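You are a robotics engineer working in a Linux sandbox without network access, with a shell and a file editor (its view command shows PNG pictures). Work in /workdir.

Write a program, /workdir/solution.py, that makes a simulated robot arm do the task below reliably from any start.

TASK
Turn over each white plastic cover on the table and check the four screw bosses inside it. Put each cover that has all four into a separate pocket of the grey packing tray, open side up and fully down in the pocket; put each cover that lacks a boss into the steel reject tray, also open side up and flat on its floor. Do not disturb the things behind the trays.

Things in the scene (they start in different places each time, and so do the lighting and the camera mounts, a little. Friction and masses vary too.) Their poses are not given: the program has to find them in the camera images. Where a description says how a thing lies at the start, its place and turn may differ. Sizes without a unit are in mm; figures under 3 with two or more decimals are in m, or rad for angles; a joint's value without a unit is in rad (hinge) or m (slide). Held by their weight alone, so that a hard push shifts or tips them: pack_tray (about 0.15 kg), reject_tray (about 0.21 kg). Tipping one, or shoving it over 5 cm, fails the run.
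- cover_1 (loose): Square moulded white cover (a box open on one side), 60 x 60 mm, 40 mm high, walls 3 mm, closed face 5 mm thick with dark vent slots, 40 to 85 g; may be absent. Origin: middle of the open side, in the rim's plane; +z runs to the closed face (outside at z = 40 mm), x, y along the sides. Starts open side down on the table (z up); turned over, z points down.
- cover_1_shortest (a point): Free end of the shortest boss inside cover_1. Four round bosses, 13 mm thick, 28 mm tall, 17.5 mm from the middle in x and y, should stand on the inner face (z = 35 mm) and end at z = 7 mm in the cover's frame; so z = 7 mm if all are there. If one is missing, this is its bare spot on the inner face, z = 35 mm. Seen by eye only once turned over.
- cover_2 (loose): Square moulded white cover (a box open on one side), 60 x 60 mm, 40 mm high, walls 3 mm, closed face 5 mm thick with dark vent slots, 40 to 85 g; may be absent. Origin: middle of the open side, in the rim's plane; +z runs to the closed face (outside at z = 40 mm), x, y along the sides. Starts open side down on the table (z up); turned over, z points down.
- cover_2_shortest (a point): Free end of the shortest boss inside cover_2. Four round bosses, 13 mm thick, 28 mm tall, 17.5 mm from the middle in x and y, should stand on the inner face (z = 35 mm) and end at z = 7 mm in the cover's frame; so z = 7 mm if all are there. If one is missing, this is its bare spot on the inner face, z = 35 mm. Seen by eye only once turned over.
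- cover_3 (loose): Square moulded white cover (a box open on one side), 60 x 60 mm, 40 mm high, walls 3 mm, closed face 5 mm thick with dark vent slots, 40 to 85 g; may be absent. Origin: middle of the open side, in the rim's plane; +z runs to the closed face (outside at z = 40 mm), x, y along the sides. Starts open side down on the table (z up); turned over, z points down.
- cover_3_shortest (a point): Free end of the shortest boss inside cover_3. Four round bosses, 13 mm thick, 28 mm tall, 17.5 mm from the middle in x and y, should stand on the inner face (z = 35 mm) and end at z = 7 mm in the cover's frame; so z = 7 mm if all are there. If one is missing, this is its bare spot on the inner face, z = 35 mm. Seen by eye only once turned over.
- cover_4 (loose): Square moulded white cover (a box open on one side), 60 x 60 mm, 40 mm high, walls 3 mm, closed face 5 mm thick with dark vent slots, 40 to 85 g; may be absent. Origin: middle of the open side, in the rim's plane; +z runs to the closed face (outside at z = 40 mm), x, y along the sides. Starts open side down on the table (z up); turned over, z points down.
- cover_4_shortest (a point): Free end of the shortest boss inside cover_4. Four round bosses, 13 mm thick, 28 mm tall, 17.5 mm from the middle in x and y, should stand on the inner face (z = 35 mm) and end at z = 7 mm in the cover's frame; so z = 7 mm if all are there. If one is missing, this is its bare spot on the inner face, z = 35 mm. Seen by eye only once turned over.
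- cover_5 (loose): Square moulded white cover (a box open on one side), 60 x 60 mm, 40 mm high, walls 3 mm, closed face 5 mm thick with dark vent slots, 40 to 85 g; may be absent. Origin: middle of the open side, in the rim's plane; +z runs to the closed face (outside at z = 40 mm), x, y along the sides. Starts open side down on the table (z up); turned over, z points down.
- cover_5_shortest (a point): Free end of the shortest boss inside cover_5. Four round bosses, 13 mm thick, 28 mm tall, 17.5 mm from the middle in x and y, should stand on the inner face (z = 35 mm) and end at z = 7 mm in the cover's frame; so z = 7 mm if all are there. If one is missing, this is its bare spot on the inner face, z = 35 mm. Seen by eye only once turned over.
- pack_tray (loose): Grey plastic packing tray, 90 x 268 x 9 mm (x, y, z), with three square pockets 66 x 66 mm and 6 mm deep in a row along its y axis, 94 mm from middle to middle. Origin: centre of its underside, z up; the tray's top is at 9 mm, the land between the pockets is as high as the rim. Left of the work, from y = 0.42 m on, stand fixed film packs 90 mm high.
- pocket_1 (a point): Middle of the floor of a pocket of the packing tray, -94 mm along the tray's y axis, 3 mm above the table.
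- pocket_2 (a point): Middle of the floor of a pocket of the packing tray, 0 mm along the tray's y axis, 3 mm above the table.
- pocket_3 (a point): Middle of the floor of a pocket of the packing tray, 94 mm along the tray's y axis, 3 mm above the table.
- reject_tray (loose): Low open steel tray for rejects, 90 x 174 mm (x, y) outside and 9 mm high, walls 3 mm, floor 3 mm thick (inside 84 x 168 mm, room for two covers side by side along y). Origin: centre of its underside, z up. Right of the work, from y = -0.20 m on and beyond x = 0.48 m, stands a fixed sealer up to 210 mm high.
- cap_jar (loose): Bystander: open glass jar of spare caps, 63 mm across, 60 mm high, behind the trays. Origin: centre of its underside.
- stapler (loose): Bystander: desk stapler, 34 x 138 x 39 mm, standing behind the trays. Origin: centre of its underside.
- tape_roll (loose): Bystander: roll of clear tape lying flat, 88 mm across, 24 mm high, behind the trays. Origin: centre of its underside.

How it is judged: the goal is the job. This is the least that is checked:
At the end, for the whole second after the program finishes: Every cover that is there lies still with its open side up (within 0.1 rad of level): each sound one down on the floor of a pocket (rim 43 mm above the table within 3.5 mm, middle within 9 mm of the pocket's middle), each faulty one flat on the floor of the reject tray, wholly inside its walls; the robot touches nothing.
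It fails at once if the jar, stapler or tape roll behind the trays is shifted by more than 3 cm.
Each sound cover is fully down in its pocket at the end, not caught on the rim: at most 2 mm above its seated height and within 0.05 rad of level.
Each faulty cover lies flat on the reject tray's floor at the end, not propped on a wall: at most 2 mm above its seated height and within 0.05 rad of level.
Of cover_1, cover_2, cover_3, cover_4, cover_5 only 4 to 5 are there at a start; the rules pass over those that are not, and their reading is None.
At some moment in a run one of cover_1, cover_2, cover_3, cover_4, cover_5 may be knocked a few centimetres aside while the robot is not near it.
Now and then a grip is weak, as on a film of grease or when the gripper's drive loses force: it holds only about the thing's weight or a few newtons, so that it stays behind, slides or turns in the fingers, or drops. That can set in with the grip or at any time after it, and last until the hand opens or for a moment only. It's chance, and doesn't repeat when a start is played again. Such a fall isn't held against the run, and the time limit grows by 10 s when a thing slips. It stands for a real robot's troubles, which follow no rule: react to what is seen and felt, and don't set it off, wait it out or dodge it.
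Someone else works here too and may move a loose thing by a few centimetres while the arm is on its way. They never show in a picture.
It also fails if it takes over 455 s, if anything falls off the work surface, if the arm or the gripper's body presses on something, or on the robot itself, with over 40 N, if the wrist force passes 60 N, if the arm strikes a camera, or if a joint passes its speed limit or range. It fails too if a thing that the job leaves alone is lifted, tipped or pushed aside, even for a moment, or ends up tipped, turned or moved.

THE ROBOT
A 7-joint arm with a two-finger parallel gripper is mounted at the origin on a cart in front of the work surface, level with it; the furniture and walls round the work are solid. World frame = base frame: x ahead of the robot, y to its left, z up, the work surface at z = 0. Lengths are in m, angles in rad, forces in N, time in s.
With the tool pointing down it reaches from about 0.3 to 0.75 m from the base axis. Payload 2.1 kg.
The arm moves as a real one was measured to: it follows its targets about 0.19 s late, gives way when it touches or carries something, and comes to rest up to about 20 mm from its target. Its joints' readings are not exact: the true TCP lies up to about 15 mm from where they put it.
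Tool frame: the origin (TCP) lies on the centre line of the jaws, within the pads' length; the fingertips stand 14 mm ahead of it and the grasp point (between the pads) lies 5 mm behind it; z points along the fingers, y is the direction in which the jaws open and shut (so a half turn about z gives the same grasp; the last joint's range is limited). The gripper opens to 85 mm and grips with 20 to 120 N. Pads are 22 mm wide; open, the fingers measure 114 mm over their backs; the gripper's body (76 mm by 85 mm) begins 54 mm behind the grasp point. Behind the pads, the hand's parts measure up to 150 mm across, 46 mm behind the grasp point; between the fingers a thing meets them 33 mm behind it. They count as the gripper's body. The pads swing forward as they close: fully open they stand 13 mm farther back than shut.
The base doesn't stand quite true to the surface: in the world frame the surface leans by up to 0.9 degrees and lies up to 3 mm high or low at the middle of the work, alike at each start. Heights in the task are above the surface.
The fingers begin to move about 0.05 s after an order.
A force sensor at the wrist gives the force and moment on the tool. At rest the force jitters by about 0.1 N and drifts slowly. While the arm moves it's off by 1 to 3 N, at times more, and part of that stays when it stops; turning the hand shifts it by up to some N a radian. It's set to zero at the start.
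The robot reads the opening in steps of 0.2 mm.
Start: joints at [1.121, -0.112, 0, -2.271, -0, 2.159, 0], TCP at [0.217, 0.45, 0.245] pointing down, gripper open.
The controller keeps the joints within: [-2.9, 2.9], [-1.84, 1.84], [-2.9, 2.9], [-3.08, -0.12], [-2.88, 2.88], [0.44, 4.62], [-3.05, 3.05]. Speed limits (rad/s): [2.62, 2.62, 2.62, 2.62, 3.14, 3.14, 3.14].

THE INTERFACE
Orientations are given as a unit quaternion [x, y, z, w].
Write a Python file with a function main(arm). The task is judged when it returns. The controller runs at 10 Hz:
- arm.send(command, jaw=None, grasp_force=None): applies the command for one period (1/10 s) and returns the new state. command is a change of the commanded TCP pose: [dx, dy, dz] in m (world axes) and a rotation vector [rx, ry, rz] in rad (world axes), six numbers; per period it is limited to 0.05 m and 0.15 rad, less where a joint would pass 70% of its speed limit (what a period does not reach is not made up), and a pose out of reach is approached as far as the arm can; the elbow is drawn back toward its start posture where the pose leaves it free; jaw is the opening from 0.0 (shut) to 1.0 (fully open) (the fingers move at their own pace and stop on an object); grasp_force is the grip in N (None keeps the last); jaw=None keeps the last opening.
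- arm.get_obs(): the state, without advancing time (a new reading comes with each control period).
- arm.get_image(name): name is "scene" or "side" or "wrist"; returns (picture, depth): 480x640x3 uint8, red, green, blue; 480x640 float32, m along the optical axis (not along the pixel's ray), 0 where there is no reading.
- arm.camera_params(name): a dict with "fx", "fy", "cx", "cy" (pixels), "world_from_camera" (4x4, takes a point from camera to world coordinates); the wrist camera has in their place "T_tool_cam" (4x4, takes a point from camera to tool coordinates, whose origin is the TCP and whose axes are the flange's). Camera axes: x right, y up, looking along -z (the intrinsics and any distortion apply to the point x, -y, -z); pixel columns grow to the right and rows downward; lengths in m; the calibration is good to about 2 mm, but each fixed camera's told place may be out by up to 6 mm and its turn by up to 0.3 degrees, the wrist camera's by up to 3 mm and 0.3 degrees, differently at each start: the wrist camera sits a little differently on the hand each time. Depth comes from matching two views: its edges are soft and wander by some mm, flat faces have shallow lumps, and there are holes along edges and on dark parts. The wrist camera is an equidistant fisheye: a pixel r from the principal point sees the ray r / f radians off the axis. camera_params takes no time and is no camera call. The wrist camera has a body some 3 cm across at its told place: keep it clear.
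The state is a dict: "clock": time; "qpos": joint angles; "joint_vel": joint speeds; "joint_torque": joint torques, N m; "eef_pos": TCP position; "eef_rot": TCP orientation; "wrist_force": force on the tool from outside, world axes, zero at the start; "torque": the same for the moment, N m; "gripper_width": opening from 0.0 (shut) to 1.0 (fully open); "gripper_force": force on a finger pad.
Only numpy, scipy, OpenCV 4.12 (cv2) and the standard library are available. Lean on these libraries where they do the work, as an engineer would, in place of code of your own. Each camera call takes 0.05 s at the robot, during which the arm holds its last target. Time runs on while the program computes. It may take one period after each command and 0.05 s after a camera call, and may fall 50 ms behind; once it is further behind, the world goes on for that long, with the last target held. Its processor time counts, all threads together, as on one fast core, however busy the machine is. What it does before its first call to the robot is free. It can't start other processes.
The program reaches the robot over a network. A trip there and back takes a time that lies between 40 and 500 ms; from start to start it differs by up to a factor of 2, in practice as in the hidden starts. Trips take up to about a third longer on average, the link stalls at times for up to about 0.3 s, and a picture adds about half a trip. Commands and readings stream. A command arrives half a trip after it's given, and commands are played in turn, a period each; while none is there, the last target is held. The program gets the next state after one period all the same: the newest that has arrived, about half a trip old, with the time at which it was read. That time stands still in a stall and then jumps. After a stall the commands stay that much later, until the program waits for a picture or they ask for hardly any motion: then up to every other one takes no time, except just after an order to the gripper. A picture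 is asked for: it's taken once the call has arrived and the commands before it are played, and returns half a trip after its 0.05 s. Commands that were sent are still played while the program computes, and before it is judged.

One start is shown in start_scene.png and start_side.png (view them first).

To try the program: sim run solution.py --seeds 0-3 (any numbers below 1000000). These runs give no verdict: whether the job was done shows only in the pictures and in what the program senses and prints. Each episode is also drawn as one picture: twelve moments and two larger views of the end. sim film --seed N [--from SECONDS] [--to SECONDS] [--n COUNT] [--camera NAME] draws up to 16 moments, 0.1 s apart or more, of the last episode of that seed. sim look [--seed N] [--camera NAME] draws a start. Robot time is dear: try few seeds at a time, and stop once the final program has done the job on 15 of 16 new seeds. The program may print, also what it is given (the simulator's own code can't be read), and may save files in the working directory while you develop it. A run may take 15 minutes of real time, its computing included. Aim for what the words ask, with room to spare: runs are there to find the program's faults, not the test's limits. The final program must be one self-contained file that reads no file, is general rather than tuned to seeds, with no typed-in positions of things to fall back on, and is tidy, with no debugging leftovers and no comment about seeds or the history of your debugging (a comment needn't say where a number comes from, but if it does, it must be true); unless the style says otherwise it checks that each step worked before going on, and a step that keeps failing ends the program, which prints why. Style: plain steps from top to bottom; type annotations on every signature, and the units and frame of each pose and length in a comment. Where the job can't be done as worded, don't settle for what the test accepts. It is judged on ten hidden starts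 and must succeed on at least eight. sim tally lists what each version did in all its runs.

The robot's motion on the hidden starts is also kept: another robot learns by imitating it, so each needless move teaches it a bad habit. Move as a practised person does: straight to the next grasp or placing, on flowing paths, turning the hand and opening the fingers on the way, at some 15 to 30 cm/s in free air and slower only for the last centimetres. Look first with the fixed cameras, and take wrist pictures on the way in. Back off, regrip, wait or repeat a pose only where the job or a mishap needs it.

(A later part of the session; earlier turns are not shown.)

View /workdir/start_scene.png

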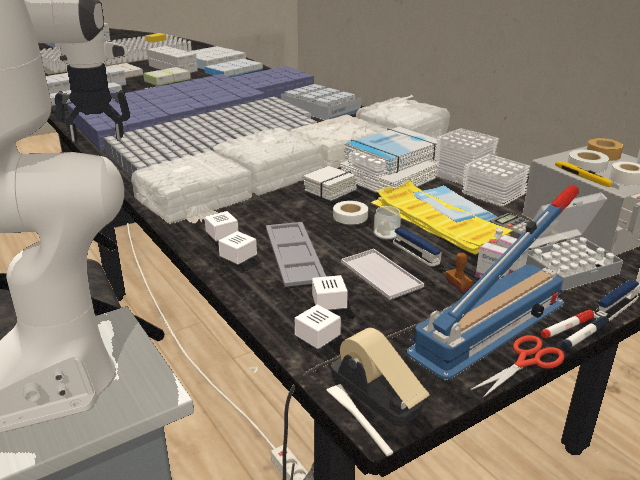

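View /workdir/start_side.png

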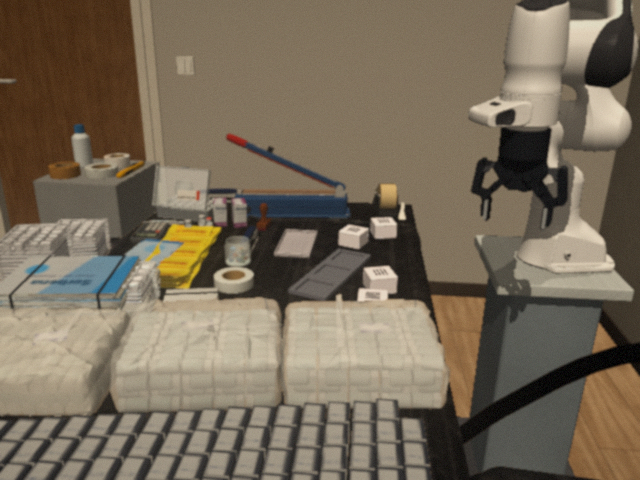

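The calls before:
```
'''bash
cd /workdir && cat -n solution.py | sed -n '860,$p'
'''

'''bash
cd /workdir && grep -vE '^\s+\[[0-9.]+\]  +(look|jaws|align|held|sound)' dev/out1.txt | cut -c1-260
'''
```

```text
   860	    for jaws in (sign * cover[:3, i] for i in (0, 1) for sign in (1, -1)):
   861	        if abs(jaws @ up) > 0.5:
   862	            continue
   863	        axes = upright_axes(jaws, up)
   864	        # Lean at the grasp (degrees), turn on the way (degrees), cost (m).
   865	        options = [(lean, 0, 1.0) for lean in (0, 15, -15, 30, -30)]
   866	        if state == "down":
   867	            options += [(-35, 90, 0.0), (-45, 90, 0.05), (-27, 90, 0.05), (-20, 90, 0.2)]
   868	        elif state == "up":
   869	            options = [(30, 0, 0.0), (15, 0, 0.03), (45, 0, 0.05), (0, 0, 0.06)]
   870	        elif axes[:, 0] @ cover[:3, 2] > 0.5:
   871	            options += [(-55, 90, 0.0), (-50, 90, 0.06), (-45, 90, 0.12)]
   872	        for lean, swing, cost in options:
   873	            tool = make_pose(turn(-jaws, np.radians(lean)) @ axes, cover[:3, 3])
   874	            yield Grasp(cover, backed_off(tool, GRIP_BACK), np.radians(lean + swing),
   875	                        state == "up" or (state == "side" and swing > 0), cost)
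   876	
   877	
   878	def approach(grasp: Grasp) -> Array:
   879	    """A stack of tool poses along the way in to a grasp."""
   880	    return np.array([backed_off(grasp.tool, back) for back in np.linspace(0.0, LOOK_BACK, 4)])
   881	
   882	
   883	def workable_grasps(hand: Hand, world: World, covers: Sequence[Array]) -> Iterator[tuple[Grasp, Array]]:
   884	    """The grasps of these covers that are clear and in reach, best first, with the joints (rad)."""
   885	    wide, narrow, here = hand_balls(JAW_OPEN), hand_balls(JAW_NARROW), hand.pose()
   886	    grasps = [grasp for cover in covers for grasp in grasps_of(cover)]
   887	    for grasp in grasps:
   888	        tools = approach(grasp)
   889	        clearance = world.clearance(tools, wide, grasp.cover).min()
   890	        if -0.008 < clearance < 0.005:
   891	            clearance = world.clearance(tools, narrow, grasp.cover).min()
   892	            grasp.opening, grasp.cost = JAW_NARROW, grasp.cost + 0.1
   893	        grasp.cost += effort(here, tools[-1])
   894	        grasp.cost += tightness(clearance, 0.014, -0.004) + tightness(height_of(grasp.tool, wide), 0.0)
   895	    for grasp in sorted(grasps, key=lambda g: g.cost):
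   896	        if grasp.cost == np.inf:
   897	            return
   898	        # The farther the way, the less sure the forecast of the joints.
   899	        margin = min(0.1, 0.5 * effort(here, backed_off(grasp.tool, LOOK_BACK)) ** 2)
   900	        joints = reach_to_grasp(world, hand.joints, here, grasp.tool, margin)
   901	        if joints is not None:
   902	            yield grasp, joints
   903	
   904	
   905	@dataclass
   906	class Spot:
   907	    """A place to set a cover down."""
   908	    middle: Array                  # m, x and y of the cover's middle
   909	    heading: float                 # rad
   910	    lean: float                    # rad; the cover rests on the face that comes nearest to it
   911	    tray: Optional[Tray] = None    # None on the bare table
   912	    slot: float = 0.0              # m, y in the tray frame
   913	
   914	    def tool(self, held: Array) -> Array:
   915	        """The tool's pose when a cover held at `held` (tool frame) rests here."""
   916	        up = nearest_axis(held, np.array([-sin(self.lean), 0.0, -cos(self.lean)]))
   917	        in_tool = upright_axes(nearest_axis(held, np.array([0.0, 1.0, 0.0])), up)
   918	        jaws = np.array([sin(self.heading), -cos(self.heading), 0.0])
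   919	        rotation = upright_axes(jaws, UP) @ in_tool.T
   920	        height = np.abs(up @ held[:3, :3]) @ COVER_HALF + (TRAY_FLOOR if self.tray else 0.0)
   921	        return make_pose(rotation, [*self.middle, height] - rotation @ held[:3, 3])
   922	
   923	    def hover(self, held: Array) -> Array:
   924	        """The tool's pose for the picture on the way in, with a cover at `held` (tool frame)."""
   925	        peek = PEEK if self.tray else (0.0, 0.0)
   926	        return shifted(self.tool(held), turn(UP, self.heading) @ [*peek, HOVER])
   927	
   928	    def reach(self, world: World, joints: Array, start: Array, held: Array) -> Optional[Array]:
   929	        """`reach` for setting down here a cover at `held` (tool frame)."""
   930	        return reach(world, joints, start, self.hover(held), self.tool(held))
   931	
   932	
   933	def tray_spot(tray: Tray, slot: float, heading: float, lean: float) -> Spot:
   934	    """The spot at a tray's slot, with `heading` (rad) brought square to the tray."""
   935	    axis = nearest_axis(tray.pose, np.array([cos(heading), sin(heading), 0.0]))
   936	    return Spot(tray.seat(slot)[:2, 3], np.arctan2(axis[1], axis[0]), lean, tray, slot)
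   937	
   938	
   939	def plan_tray_spot(world: World, tray: Tray, joints: Array, start: Array, held: Array,
   940	                   lean: float) -> Optional[Spot]:
   941	    """The best free slot for a cover held at `held` (tool frame), from tool pose `start`."""
   942	    balls, options = hand_balls(JAW_NARROW, held), []
   943	    for slot, quarter in product(set(tray.slots) - set(tray.filled), range(4)):
   944	        spot = tray_spot(tray, slot, np.arctan2(tray.pose[1, 0], tray.pose[0, 0])
   945	                         + quarter * np.pi / 2, lean)
   946	        tool = spot.tool(held)
   947	        tools = np.array([tool, shifted(tool, 0.03 * UP), spot.hover(held)])
   948	        cost = effort(start, tool) + tightness(world.clearance(tools, balls, tray).min(), 0.014)
   949	        if cost < np.inf and facing(tool @ held) == "up":
   950	            options.append((cost, spot))
   951	    for _, spot in sorted(options, key=lambda option: option[0]):
   952	        if spot.reach(world, joints, start, held) is not None:
   953	            return spot
   954	    return None
   955	
   956	
   957	def plan_table_spot(world: World, joints: Array, start: Array, held: Array,
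   958	                    lean: float) -> Optional[Spot]:
   959	    """The best free place on the table for a cover held at `held` (tool frame), from `start`.
   960	
   961	    It has room for the hand both to let go and to take the cover again for its next move.
   962	    """
   963	    places = np.array(list(product(np.arange(world.near_edge + 0.075, WORK_HIGH[0] - 0.10, 0.015),
   964	                                   np.arange(WORK_LOW[1] + 0.06, WORK_HIGH[1] - 0.06, 0.02), [0.0])))
   965	    room = world.distance(places + 0.005 * UP)
   966	    places, room = places[room > 0.052], room[room > 0.052]
   967	    trays_middle = (world.pack.pose[:3, 3] + world.reject.pose[:3, 3]) / 2
   968	    travel = length(places - start[:3, 3] * [1, 1, 0]) + 0.5 * length(places - trays_middle)
   969	    travel += tightness(room, 0.066) / 2 + 2.0 * np.maximum(0.0, world.near_edge + 0.11 - places[:, 0])
   970	    shifts = np.zeros((len(places), 4, 4))
   971	    shifts[:, :3, 3] = places
   972	    bearings, heading_now = np.arctan2(places[:, 1], places[:, 0]), hand_coordinates(start)[3]
   973	    options = []
   974	    for heading in np.radians([*range(-120, -30, 18), *range(60, 150, 18)]):
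   975	        # Sideways to the arm, the hand can lean far both ways.
   976	        fits = np.flatnonzero(np.abs(np.abs(heading - bearings) - np.pi / 2) < 0.6)
   977	        tool = Spot(np.zeros(2), heading, lean).tool(held)
   978	        letting_go = world.clearance(tool + shifts[fits], hand_balls(JAW_NARROW, held))
   979	        costs = travel[fits] + tightness(letting_go, 0.022) + 0.12 * abs(heading - heading_now)
   980	        fits, costs = fits[costs < np.inf], costs[costs < np.inf]
   981	        onward = [g for g in grasps_of(tool @ held) if g.cost < 0.2 and abs(g.tool[:3, 1] @ tool[:3, 1]) > 0.9]
   982	        for grasp in onward:
   983	            clearance = world.clearance(grasp.tool + shifts[fits], hand_balls(JAW_OPEN))
   984	            totals = costs + 2 * grasp.cost + tightness(clearance, 0.022)
   985	            options += [(totals[i], heading, places[fits[i]], grasp.tool)
   986	                        for i in np.argsort(totals)[:4] if totals[i] < np.inf]
   987	    for _, heading, place, regrasp in sorted(options, key=lambda option: option[0])[:30]:
   988	        spot = Spot(place[:2], heading, lean)
   989	        there = spot.reach(world, joints, start, held)
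   990	        if there is not None and reach_to_grasp(world, there, spot.tool(held), shifted(regrasp, place), 0.1) is not None:
   991	            return spot
   992	    return None
   993	
   994	
   995	# ---------------------------------------------------------------------------------------------
   996	# The job
   997	# ---------------------------------------------------------------------------------------------
   998	
   999	def laid_flat(cover: Array) -> Array:
  1000	    """A cover's pose without the slight tilt and lift that coarse depth gives it."""
  1001	    if tilt(cover) > 0.2:
  1002	        return cover
  1003	    up = nearest_axis(cover, UP)
  1004	    flat = nudged(cover, np.append(np.zeros(3), np.cross(up, UP)))
  1005	    height = np.abs(flat[2, :3]) @ COVER_HALF
  1006	    return shifted(flat, (height - flat[2, 3]) * UP) if flat[2, 3] < height + 0.012 else flat
  1007	
  1008	
  1009	def first_survey(hand: Hand) -> World:
  1010	    """Find the covers, the trays, the table's edge and the things round the work."""
  1011	    view = hand.scene_view()
  1012	    covers = [laid_flat(cover) for cover in covers_among(view, view.white_points(0.018))
  1013	              if cover[0, 3] < BYSTANDERS_X]
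  1014	    pack = Tray("packing tray", np.array([0.045, 0.134]), np.array([0.033, 0.033]),
  1015	                hollows=(-0.094, 0.0, 0.094), slots=(-0.094, 0.0, 0.094), play=0.0016)
  1016	    reject = Tray("reject tray", np.array([0.045, 0.087]), np.array([0.042, 0.084]),
  1017	                  hollows=(0.0,), slots=(-0.044, 0.044), play=0.006)
  1018	    yaws = np.radians(np.arange(-90, 90, 2))
  1019	    pack.pose = find_tray(view, pack, yaws, in_work_area)
  1020	    reject.pose = find_tray(view, reject, yaws,
  1021	                            lambda places: pack.slab_distance(to_local(pack.pose, places)) > 0.035)
  1022	
  1023	    points = view.points
  1024	    table = points[in_work_area(points) & (np.abs(points[:, 2]) < 0.006)]
  1025	    is_robot = (points[:, 0] < WORK_LOW[0]) | (length(points - hand.pose()[:3, 3] - 0.15 * UP) < 0.22)
  1026	    inner = in_work_area(points - [0.0, 0.02, 0.0]) & in_work_area(points) & (points[:, 0] < BYSTANDERS_X)
  1027	    things = points[(points[:, 2] > 0.016) & ~is_robot & ~inner]
  1028	    for cover in covers:
  1029	        things = things[box_distance(to_local(cover, things), COVER_HALF) > 0.02]
  1030	    for tray in (pack, reject):
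  1031	        things = things[tray.slab_distance(to_local(tray.pose, things)) > 0.012]
  1032	    cells = np.round((things - GRID_CORNER) / GRID_CELL).astype(int)
  1033	    counts = np.zeros(GRID_SHAPE)
  1034	    np.add.at(counts, tuple(cells[(cells >= 0).all(axis=1) & (cells < GRID_SHAPE).all(axis=1)].T), 1)
  1035	    solid = np.cumsum(counts[..., ::-1], axis=-1)[..., ::-1] >= 2
  1036	    clutter = ndimage.distance_transform_edt(~solid) * GRID_CELL
  1037	    return World(pack, reject, covers, len(covers), np.percentile(table[:, 0], 1), clutter)
  1038	
  1039	
  1040	def note_covers(hand: Hand, world: World, view: View) -> None:
  1041	    """Note where the finished covers lie in a view, and add any new ones to the loose covers."""
  1042	    points = view.white_points(0.018)
  1043	    points = points[in_work_area(points)]
  1044	    points = points[world.clutter_distance(points) > 0.004]
  1045	    for cover in world.loose:
  1046	        points = points[box_distance(to_local(cover, points), COVER_HALF) > 0.014]
  1047	    if hand.held is not None:
  1048	        points = points[length(points - (hand.pose() @ hand.held)[:3, 3]) > 0.065]
  1049	    for cover in covers_among(view, points):
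  1050	        tray = next((tray for tray in world.trays() if tray.slot_near(cover) in tray.filled), None)
  1051	        if tray:
  1052	            tray.note_finished(cover)
  1053	        elif all(length(cover[:3, 3] - other[:3, 3]) > 0.038 for other in world.finished()):
  1054	            world.loose.append(laid_flat(cover))
  1055	
  1056	
  1057	def look_from_above(hand: Hand, world: World, place: Array) -> View:
  1058	    """A wrist picture of the work, with the upright hand's TCP at `place` (m)."""
  1059	    travel(hand, world, hand_poses(np.array([[*place, np.arctan2(place[1], place[0]), 0.0, 0.0]]))[0])
  1060	    return hand.look()
  1061	
  1062	
  1063	def survey(hand: Hand, world: World) -> None:
  1064	    """Bring the trays and the covers up to date: any of them may have been moved."""
  1065	    view = hand.scene_view()
  1066	    for tray in world.trays():
  1067	        yaws = np.arctan2(tray.pose[1, 0], tray.pose[0, 0]) + np.radians(np.arange(-20, 21, 2))
  1068	        with suppress(Mishap):  # a hidden tray keeps its pose until the wrist camera sees it
  1069	            tray.pose = find_tray(view, tray, yaws,
  1070	                                  lambda places: 1.0 - (length(places - tray.pose[:3, 3]) / 0.12) ** 2)
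  1071	        tray.filled = {slot: offset for slot, offset in tray.filled.items()
  1072	                       if seen_through(view, tray.cover_at(slot)) < 0.2}
  1073	    world.loose = []
  1074	    note_covers(hand, world, view)
  1075	    if hand.held is None and not world.loose and len(world.finished()) < world.total:
  1076	        # The arm may hide one: look from above, and again from the side with the arm raised.
  1077	        middle = np.append((WORK_LOW + WORK_HIGH) / 2 + [0.06, 0.0], 0.26)
  1078	        note_covers(hand, world, look_from_above(hand, world, middle))
  1079	        note_covers(hand, world, hand.scene_view())
  1080	
  1081	
  1082	def travel(hand: Hand, world: World, end: Array) -> None:
  1083	    """Go to a tool pose over the things in between."""
  1084	    opening = JAW_OPEN if hand.held is None else 2 * COVER_HALF[0]
  1085	    first, *onward = route(world, hand.level @ hand.goal, end, hand_balls(opening, hand.held))
  1086	    hand.move([(first, LIFT_SPEED), *[(tool, FREE_SPEED) for tool in onward], (end, LIFT_SPEED)])
  1087	
  1088	
  1089	def is_near(tool: Array, other: Array, distance: float) -> bool:
  1090	    """Whether two tool poses are within `distance` (m) and face much the same way."""
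  1091	    twist = twist_between(tool, other)
  1092	    return bool(length(twist[:3]) < distance and length(twist[3:]) < 0.35)
  1093	
  1094	
  1095	def is_blocked(view: View, tool: Array, balls: Array, own: Array) -> bool:
  1096	    """Whether the view shows a cover other than the one at pose `own` in the way of the balls."""
  1097	    points = view.white_points(0.032)
  1098	    points = points[(points[:, 2] < 0.065) & (points[:, 1] < WORK_HIGH[1] - 0.02)
  1099	                    & (length(points - tool[:3, 3]) < 0.18)]
  1100	    points = to_local(tool, points[box_distance(to_local(own, points), COVER_HALF) > 0.012])
  1101	    return bool((length(points[:, None] - balls[:, :3]) < balls[:, 3]).any(axis=1).sum() > 40)
  1102	
  1103	
  1104	def sight_cover(hand: Hand, world: World, expected: Array) -> tuple[View, Array]:
  1105	    """Take a wrist picture of the loose cover at about pose `expected`, and renew its pose."""
  1106	    view = hand.look()
  1107	    points = view.white_points(0.012)
  1108	    points = points[length(points[:, :2] - expected[:2, 3]) < 0.10]
  1109	    others = [cover for cover in world.loose if cover is not expected]
  1110	    for cover in covers_among(view, points):
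  1111	        distances = [length(cover[:3, 3] - known[:3, 3])
  1112	                     for known in [expected, *others, *world.finished()]]
  1113	        if np.argmin(distances) == 0:
  1114	            cover = hand.align(view, cover, expected)
  1115	            world.loose = [*others, cover]
  1116	            return view, cover
  1117	    raise Mishap("a cover is not where it was")
  1118	
  1119	
  1120	@dataclass
  1121	class Carry:
  1122	    """What is to become of the cover in the hand."""
  1123	    tray: Optional[Tray]   # the tray it belongs in; None if it goes back on the table
  1124	    lean: float            # rad, the hand's lean when it sets the cover down
  1125	    spot: Optional[Spot]   # None if a new one is needed
  1126	
  1127	
  1128	def plan_carry(hand: Hand, world: World, covers: Sequence[Array],
  1129	               tray: Optional[Tray]) -> tuple[Grasp, Carry]:
  1130	    """The best grasp of one of these covers and where to take it. `tray` is its tray, if known."""
  1131	    for grasp, joints in workable_grasps(hand, world, covers):
  1132	        rest = replace(world, loose=[cover for cover in world.loose if cover is not grasp.cover])
  1133	        held = np.linalg.inv(grasp.tool) @ grasp.cover
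  1134	        if not grasp.finishes:
  1135	            spot = plan_table_spot(rest, joints, grasp.tool, held, grasp.end_lean)
  1136	        elif tray:
  1137	            spot = plan_tray_spot(rest, tray, joints, grasp.tool, held, grasp.end_lean)
  1138	        else:
  1139	            return grasp, Carry(None, grasp.end_lean, None)
  1140	        if spot:
  1141	            return grasp, Carry(spot.tray, grasp.end_lean, spot)
  1142	    raise Mishap("there is no clear way to move a cover")
  1143	
  1144	
  1145	def take_cover(hand: Hand, world: World) -> Optional[Carry]:
  1146	    """Go to the next cover, look at it and grip it. None if it turns out to be in its tray."""
  1147	    most = max(map(world.urgency, world.loose))
  1148	    try:
  1149	        grasp, _ = plan_carry(hand, world, [c for c in world.loose if world.urgency(c) == most], None)
  1150	    except Mishap:
  1151	        grasp, _ = plan_carry(hand, world, world.loose, None)
  1152	    tray = None
  1153	    for _ in range(3):
  1154	        hand.jaw = grasp.opening
  1155	        travel(hand, world, backed_off(grasp.tool, LOOK_BACK))
  1156	        view, cover = sight_cover(hand, world, grasp.cover)
  1157	        tray = world.tray_for(has_all_bosses(view, cover)) or tray
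  1158	        if tray and tray.seats(cover):
  1159	            tray.note_finished(world.loose.pop())
  1160	            return None
  1161	        if tray and len(tray.filled) == len(tray.slots):
  1162	            raise Mishap(f"the {tray.name} has no room for another cover")
  1163	        grasp, carry = plan_carry(hand, world, [cover], tray)
  1164	        if carry.spot and is_near(hand.pose(), backed_off(grasp.tool, LOOK_BACK), 0.04):
  1165	            break
  1166	    else:
  1167	        raise Mishap("no good view of a cover")
  1168	    hand.jaw = grasp.opening
  1169	    if is_blocked(view, grasp.tool, hand_balls(grasp.opening), cover):
  1170	        raise Mishap("another cover is in the hand's way")
  1171	
  1172	    hand.move([(backed_off(grasp.tool, 0.045), LIFT_SPEED), (grasp.tool, NEAR_SPEED)])
  1173	    hand.rest()
  1174	    if length(hand.pose()[:3, 3] - grasp.tool[:3, 3]) > 0.009:
  1175	        raise Mishap("the fingers did not get round the cover")
  1176	    hand.set_jaws(0.0)
  1177	    if not hand.grips_cover():
  1178	        raise Mishap("the jaws missed the cover")
  1179	    hand.held = np.linalg.inv(hand.pose()) @ cover
  1180	    hand.held[1, 3] = 0.0
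  1181	    world.loose.pop()
  1182	    return carry
  1183	
  1184	
  1185	def plan_spot(hand: Hand, world: World, carry: Carry) -> Spot:
  1186	    """A new spot for the cover in the hand: in its tray if that can be done, else on the table."""
  1187	    start, spot = hand.pose(), None
  1188	    if carry.tray:
  1189	        spot = plan_tray_spot(world, carry.tray, hand.joints, start, hand.held, carry.lean)
  1190	    for lean in (np.clip(carry.lean, -0.3, 0.3), carry.lean, -0.3):
  1191	        spot = spot or plan_table_spot(world, hand.joints, start, hand.held, lean)
  1192	    if spot is None:
  1193	        raise Mishap("there is no clear place for the cover in the hand")
  1194	    return spot
  1195	
  1196	
  1197	def hover_over_spot(hand: Hand, world: World, carry: Carry) -> Spot:
  1198	    """Bring the cover over its spot, and measure both in one wrist picture."""
  1199	    spot, carry.spot = carry.spot or plan_spot(hand, world, carry), None
  1200	    for _ in range(4):
  1201	        travel(hand, world, spot.hover(hand.held))
  1202	        view = hand.look()
  1203	        hand.held = held_cover(view, hand.pose(), hand.held)
  1204	        fits = True
  1205	        if spot.tray:
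  1206	            spot.tray.pose = hand.align(view, refine_tray(view, spot.tray), spot.tray.pose)
  1207	            spot = tray_spot(spot.tray, spot.slot, spot.heading, spot.lean)
  1208	            carry.tray = world.tray_for(has_all_bosses(view, hand.pose() @ hand.held)) or carry.tray
  1209	            tool = spot.tool(hand.held)
  1210	            if facing(tool @ hand.held) != "up" or height_of(tool, hand_balls(JAW_NARROW)) < TRAY_HEIGHT:
  1211	                carry.tray = None  # it has slipped so far that it needs a new grip
  1212	            fits = carry.tray is spot.tray
  1213	        tool, balls = spot.tool(hand.held), hand_balls(JAW_NARROW, hand.held)
  1214	        if is_blocked(view, tool, balls, hand.pose() @ hand.held):
  1215	            raise Mishap("another cover is in the way")
  1216	        if (not fits or world.clearance(tool, balls, spot.tray) < 0.0
  1217	                or spot.reach(world, hand.joints, hand.pose(), hand.held) is None):
  1218	            spot = plan_spot(hand, world, carry)
  1219	        elif is_near(hand.pose(), spot.hover(hand.held), 0.028):
  1220	            return spot
  1221	    raise Mishap("the cover can't be lined up with its place")
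  1222	
  1223	
  1224	def lower_and_release(hand: Hand, spot: Spot) -> Array:
  1225	    """Lower the held cover until it rests at the spot, and let go. Returns the cover's pose."""
  1226	    tool = spot.tool(hand.held)
  1227	    seat = tool @ hand.held
  1228	    hand.plumb = tool
  1229	    legs = [(shifted(tool, 0.044 * UP), LIFT_SPEED), (shifted(tool, 0.014 * UP), NEAR_SPEED)]
  1230	    if spot.tray and spot.tray.play < 0.005:
  1231	        # Go on into a pocket only once the readings show the cover right above it.
  1232	        hand.move([legs[0], (shifted(tool, 0.028 * UP), NEAR_SPEED),
  1233	                   (shifted(tool, 0.011 * UP), TOUCH_SPEED)])
  1234	        legs = []
  1235	        for _ in range(25):
  1236	            off = twist_between(hand.pose() @ hand.held, seat)
  1237	            sideways = np.abs(off[:2] @ seat[:2, :2]).max() + COVER_HALF[0] * abs(off[5])
  1238	            if sideways < spot.tray.play and off[2] > -0.020:
  1239	                break
  1240	            hand.step(hand.goal)
  1241	    for press in (0.003, 0.008):
  1242	        hand.move([*legs, (shifted(tool, -press * UP), TOUCH_SPEED)])
  1243	        hand.rest(2)
  1244	        legs, cover = [], hand.pose() @ hand.held
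  1245	        gap = cover[2, 3] - seat[2, 3]
  1246	        if gap < 0.002:
  1247	            break
  1248	    hand.plumb = None
  1249	    if gap > 0.003:
  1250	        raise Mishap("the cover is caught on something")
  1251	    hand.held = None
  1252	    hand.goal = shifted(hand.goal, (press - 0.001) * UP)
  1253	    hand.set_jaws(JAW_NARROW)
  1254	    return shifted(seat, (cover[:3, 3] - seat[:3, 3]) * [1, 1, 0])
  1255	
  1256	
  1257	def cover_near(view: View, expected: Array) -> Optional[Array]:
  1258	    """Pose of the cover that a wrist view shows at about pose `expected`, if it shows one."""
  1259	    points = view.white_points(0.012)
  1260	    points = points[box_distance(to_local(expected, points), COVER_HALF) < 0.015]
  1261	    return next(covers_among(view, points), None)
  1262	
  1263	
  1264	def check_seated(hand: Hand, tray: Tray, expected: Array) -> None:
  1265	    """Rise from the cover just laid at pose `expected`, and see that it is fully down in its tray."""
  1266	    hand.move([(shifted(hand.level @ hand.goal, 0.06 * UP), LIFT_SPEED)])
  1267	    cover = cover_near(hand.look(), expected)
  1268	    if cover is None or not tray.seats(cover):
  1269	        raise Mishap(f"a cover is not fully down in the {tray.name}")
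  1270	    tray.note_finished(cover)
  1271	
  1272	
  1273	def check_all_seated(hand: Hand, world: World) -> None:
  1274	    """Withdraw over the trays. A cover that was knocked askew since it was laid is loose again."""
  1275	    places = np.array(world.finished())[:, :3, 3]
  1276	    middle = (places[:, 1].min() + places[:, 1].max()) / 2
  1277	    view = look_from_above(hand, world, np.array([min(places[:, 0].max(), 0.64), middle, 0.19]))
  1278	    for tray in world.trays():
  1279	        with suppress(Mishap):
  1280	            tray.pose = refine_tray(view, tray)
  1281	        for slot in list(tray.filled):
  1282	            cover = cover_near(view, tray.cover_at(slot))
  1283	            if cover is not None and not tray.seats(cover, slack=1.5):
  1284	                del tray.filled[slot]
  1285	                world.loose.append(cover)
  1286	
  1287	
  1288	def recover(hand: Hand, world: World) -> None:
  1289	    """After a mishap: lift the hand clear, and see how things lie now."""
  1290	    hand.plumb = None
  1291	    if hand.held is None and hand.opening() > 0.05:
  1292	        hand.set_jaws(JAW_OPEN)
  1293	    way = np.array([hand_coordinates(hand.level @ hand.goal)] * 2)
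  1294	    way[:, 2] = np.maximum(way[:, 2], [0.085, 0.125])
  1295	    way[1, 4] = np.clip(way[1, 4], -0.1, 0.6)
  1296	    hand.move([(tool, LIFT_SPEED) for tool in hand_poses(way)], guarded=False)
  1297	    if hand.held is None:
  1298	        hand.jaw = JAW_OPEN
  1299	    hand.rest(2)
  1300	    survey(hand, world)
  1301	
  1302	
  1303	def do_job(hand: Hand, world: World) -> Optional[str]:
  1304	    """Move the covers one grip at a time. Returns why it had to stop, or None when all is done."""
  1305	    carry, mishaps, grips, upset, checked = None, 0, 0, False, False
  1306	    while upset or hand.held is not None or world.loose or not checked:
  1307	        if mishaps > MOST_MISHAPS:
  1308	            return "too many mishaps"
  1309	        if grips > MOST_GRIPS:
  1310	            return "no way was found to get a cover into its tray"
  1311	        if hand.state["clock"] > TIME_LIMIT:
  1312	            return "out of time"
  1313	        try:
  1314	            if upset:
  1315	                recover(hand, world)
  1316	                upset = False
  1317	            elif hand.held is not None:
  1318	                spot = hover_over_spot(hand, world, carry)
  1319	                cover = lower_and_release(hand, spot)
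  1320	                if spot.tray:
  1321	                    check_seated(hand, spot.tray, cover)
  1322	                    survey(hand, world)
  1323	                else:
  1324	                    world.loose.append(cover)
  1325	            elif world.loose:
  1326	                grips += 1
  1327	                carry = take_cover(hand, world)
  1328	            elif world.finished():
  1329	                check_all_seated(hand, world)
  1330	                checked = True
  1331	            else:
  1332	                return "no cover is to be seen"
  1333	        except Mishap as mishap:
  1334	            print(f"{hand.state['clock']:.0f} s: {mishap}.")
  1335	            mishaps, upset = mishaps + 1, True
  1336	    return "a cover is lost from sight" if len(world.finished()) < world.total else None
  1337	
  1338	
  1339	def main(arm: Any) -> None:
  1340	    """Look at the table, do the job, and print how it ended."""
  1341	    cv2.setNumThreads(1)
  1342	    hand = Hand(arm)
  1343	    try:
  1344	        world = first_survey(hand)
  1345	    except Mishap as mishap:
  1346	        print(f"Stopped: {mishap}.")
  1347	        return
  1348	    trouble = do_job(hand, world)
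  1349	    print("Done." if trouble is None else f"Stopped: {trouble}.",
  1350	          f"Of {world.total} covers, {len(world.pack.filled)} are packed",
  1351	          f"and {len(world.reject.filled)} rejected.")
```

```text
seed 8: ran (172.98 s, 5.04 s of it while the program computed)
  peaks (forces smoothed over 0.04 s; joint_speed as a share of its limit): {'wrist_N': 9.43, 'joint_speed': 0.44}; upsets: ['cover_1 was moved 16 mm at 3.0 s', 'cover_5 knocked at 33.7 s']
  printed:
    [0.4] first [array([380., 194.]), array([545.,  24.]), array([499., 207.]), array([413., 337.])] [625.6 247.7] [671. -33.]
    [31.1]   slot reject tray True tilt 0.008 [-0.2 -0.8  0.2]
    [31.6] survey [('down', array([390., 205.,  20.])), ('down', array([499., 206.,  20.]))] {} {-0.044: 0}
    49 s: another cover is in the hand's way.
    [52.0] survey [('side', array([421., 117.,  30.])), ('down', array([545.,  24.,  20.])), ('up', array([677.,   0.,  20.])), ('down', array([494., 199.,  20.]))] {} {}
    [54.7]   slot reject tray True tilt 0.008 [ 9.7  6.7 -0.1]
    [79.9]   slot packing tray True tilt 0.012 [ 0.2 -0.9 -0.1]
    [80.4] survey [('down', array([498., 205.,  20.]))] {-0.094: 0} {0.044: 10}
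    97 s: another cover is in the hand's way.
    [100.7] survey [('side', array([512., 187.,  30.]))] {-0.094: 0} {0.044: 10}
    104 s: another cover is in the hand's way.
    [106.9] survey [('side', array([512., 186.,  30.])), ('down', array([546.,  22.,  20.]))] {-0.094: 0} {0.044: 11}
    [123.6]   slot packing tray True tilt 0.022 [ 0.2 -1.6 -0.2]
    [124.1] survey [('down', array([545.,  22.,  20.]))] {-0.094: 0, 0.0: 0} {0.044: 11}
    [153.8]   slot packing tray True tilt 0.007 [ 0.6 -1.1 -0.3]
    [154.4] survey [] {-0.094: 0, 0.0: 0, 0.094: 0} {0.044: 12}
    [157.6]   slot packing tray False tilt 0.064 [ 1.3 -3.1  1.7]
    [157.6]   slot packing tray True tilt 0.011 [ 0.8 -2.9  0.4]
    [157.6]   slot packing tray True tilt 0.013 [ 1.4 -2.7 -0.2]
    [157.6]   slot reject tray True tilt 0.019 [ 3.9 14.9  0.4]
    [159.8]   slot packing tray False tilt 0.105 [ 1.3 -3.1 -2.1]
    [170.7]   slot packing tray True tilt 0.011 [-0.  -0.7  0.2]
    [171.2] survey [] {0.0: 0, 0.094: 0, -0.094: 9} {0.044: 14}
    Done. Of 4 covers, 3 are packed and 1 rejected.
    /workdir/dev/r_21689233
seed 9: ran (121.37 s, 3.74 s of it while the program computed)
  peaks (forces smoothed over 0.04 s; joint_speed as a share of its limit): {'wrist_N': 7.09, 'joint_speed': 0.48}; upsets: ['cover_1 was moved 22 mm at 4.2 s', 'cover_4 knocked at 61.2 s']
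  printed:
    [0.4] first [array([ 479., -107.]), array([425.,  26.]), array([497., 134.]), array([495., 237.])] [649.3 222.7] [644.8 -48.3]
    [30.8]   slot packing tray True tilt 0.001 [-0.6  1.6  0.1]
    [31.3] survey [('down', array([ 479., -107.,   20.])), ('down', array([405.,  17.,  20.])), ('down', array([498., 134.,  20.]))] {0.094: 0} {}
    [58.4]   slot packing tray True tilt 0.005 [-0.7 -1.1  0.2]
    [58.9] survey [('down', array([ 478., -106.,   20.])), ('down', array([404.,  16.,  20.]))] {0.094: 0, -0.094: 0} {}
    [86.2]   slot reject tray True tilt 0.008 [-0.1  0.5  0.2]
    [86.7] survey [('down', array([406.,  17.,  20.]))] {0.094: 0, -0.094: 0} {0.044: 10}
    [115.6]   slot packing tray True tilt 0.022 [-0.6  1.9  0.1]
    [116.1] survey [] {0.094: 0, -0.094: 0, 0.0: 0} {0.044: 9}
    [119.5]   slot packing tray True tilt 0.019 [-0.9 -0.3  1.1]
    [119.5]   slot packing tray True tilt 0.012 [-3.6 -4.4  0.8]
    [119.5]   slot packing tray True tilt 0.018 [-1.   1.2  0.5]
    [119.5]   slot reject tray True tilt 0.011 [-0.1  0.7  0.7]
    Done. Of 4 covers, 3 are packed and 1 rejected.
    /workdir/dev/r_21622727
seed 10: ran (167.62 s, 5.05 s of it while the program computed)
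  peaks (forces smoothed over 0.04 s; joint_speed as a share of its limit): {'wrist_N': 7.14, 'joint_speed': 0.49}; upsets: ['cover_3 knocked at 17.9 s']
  printed:
    [0.4] first [array([ 427., -115.]), array([456., -11.]), array([516.,  88.]), array([422., 215.]), array([517., 202.])] [657.7 237.1] [611.1 -54.7]
    [30.2]   slot reject tray True tilt 0.007 [ 0.3 -0.8  0.1]
    [30.8] survey [('down', array([455., -10.,  20.])), ('down', array([517.,  87.,  20.])), ('down', array([ 473., -125.,   20.])), ('down', array([423., 213.,  20.]))] {} {0.044: 10}
    [59.5]   slot reject tray True tilt 0.011 [ 0.5 -0.4  0.6]
    [60.1] survey [('down', array([ 474., -123.,   20.])), ('down', array([453., -11.,  20.])), ('down', array([421., 213.,  20.]))] {} {0.044: 10, -0.044: 0}
    67 s: the cover slipped out of the fingers.
    [69.9] survey [('down', array([ 473., -128.,   20.])), ('down', array([420., 214.,  20.])), ('down', array([455., -10.,  20.]))] {} {0.044: 10, -0.044: 13}
    [99.1]   slot packing tray True tilt 0.006 [ 1.3 -0.5  0.3]
    [99.7] survey [('down', array([ 472., -128.,   20.])), ('down', array([422., 213.,  20.]))] {-0.094: 0} {0.044: 13, -0.044: 10}
    [130.3]   slot packing tray True tilt 0.008 [1.3 0.4 0.3]
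    [130.9] survey [('down', array([ 472., -128.,   20.]))] {-0.094: 0, 0.0: 0} {0.044: 11, -0.044: 10}
    [161.6]   slot packing tray True tilt 0.009 [ 0.9 -0.6 -0. ]
    [162.2] survey [] {-0.094: 11, 0.0: 0, 0.094: 9} {0.044: 13, -0.044: 9}
    [165.8]   slot packing tray True tilt 0.044 [2.5 0.  1.5]
    [165.8]   slot packing tray True tilt 0.015 [2.6 0.6 0.6]
    [165.8]   slot packing tray True tilt 0.018 [ 1.9 -0.8  0.1]
    [165.8]   slot reject tray True tilt 0.017 [ 0.8 -0.  -0.2]
    [165.8]   slot reject tray True tilt 0.012 [ 0.7  0.4 -0. ]
    Done. Of 5 covers, 3 are packed and 2 rejected.
    /workdir/dev/r_21672132
seed 8 drawn, picture: /workdir/pics/film_27_8.png
seed 9 drawn, picture: /workdir/pics/film_27_9.png
seed 10 drawn, picture: /workdir/pics/film_27_10.png
3 run
seed 3: ran (198.37 s, 8.38 s of it while the program computed)
  peaks (forces smoothed over 0.04 s; joint_speed as a share of its limit): {'wrist_N': 7.83, 'joint_speed': 0.44}; upsets: ['cover_1 was moved 25 mm at 22.9 s', 'cover_5 knocked at 36.8 s']
  printed:
    [0.4] first [array([ 429., -125.]), array([424.,  96.]), array([453., -13.]), array([458., 200.]), array([435., 374.])] [611.7 269.7] [625.8 -21.1]
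    [30.2]   slot reject tray True tilt 0.01 [-1.  -1.   0.2]
    [30.8] survey [('down', array([423.,  96.,  20.])), ('down', array([453., -14.,  20.])), ('down', array([ 418., -102.,   20.])), ('down', array([432., 374.,  20.]))] {} {0.044: 0}
    [60.5]   slot packing tray True tilt 0.018 [0.7 2.2 0. ]
    [61.2] survey [('down', array([ 418., -103.,   20.])), ('down', array([425.,  95.,  20.])), ('down', array([415., 394.,  20.]))] {-0.094: 0} {0.044: 9}
    [92.2]   slot packing tray True tilt 0.014 [ 0.4 -1.9  0. ]
    [92.7] survey [('down', array([ 417., -101.,   20.])), ('down', array([417., 392.,  20.]))] {-0.094: 0, 0.0: 11} {0.044: 12}
    [123.5]   slot packing tray True tilt 0.002 [0.6 0.9 0.1]
    [124.0] survey [('down', array([416., 393.,  20.]))] {-0.094: 0, 0.0: 0, 0.094: 0} {0.044: 12}
    [164.2]   slot reject tray True tilt 0.01 [-0.3 -0.1  0.1]
    [164.7] survey [('down', array([629., -14.,  20.]))] {-0.094: 0, 0.0: 0, 0.094: 0} {0.044: 12, -0.044: 0}
    168 s: a cover is not where it was.
    [170.5] survey [('down', array([626., -31.,  20.]))] {-0.094: 0, 0.0: 0, 0.094: 0} {0.044: 13, -0.044: 0}
    173 s: a cover is not where it was.
    [175.5] survey [('down', array([628., -12.,  20.]))] {-0.094: 0, 0.0: 0, 0.094: 0} {0.044: 13, -0.044: 8}
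    178 s: a cover is not where it was.
    [180.4] survey [('down', array([612., 317.,  20.]))] {-0.094: 0, 0.0: 0, 0.094: 0} {0.044: 0, -0.044: 0}
    184 s: a cover is not where it was.
    [186.8] survey [('down', array([626., -31.,  20.])), ('down', array([613., 317.,  20.]))] {-0.094: 0, 0.0: 0, 0.094: 0} {0.044: 9, -0.044: 8}
    190 s: a cover is not where it was.
    [192.4] survey [] {-0.094: 0, 0.0: 9, 0.094: 0} {0.044: 11, -0.044: 8}
    [196.3]   slot packing tray True tilt 0.01 [0.3 0.3 0.2]
    [196.3]   slot packing tray True tilt 0.035 [-0.2 -2.2  0.7]
    [196.3]   slot packing tray True tilt 0.016 [ 0.7 -0.6  1.1]
    [196.3]   slot reject tray True tilt 0.025 [ 0.3 -1.6  0.3]
    [196.3]   slot reject tray True tilt 0.013 [-0.4  1.6  0.1]
    Done. Of 5 covers, 3 are packed and 2 rejected.
    /workdir/dev/r_21692981
seed 3 drawn, picture: /workdir/pics/film_24_3.png
1 run
```

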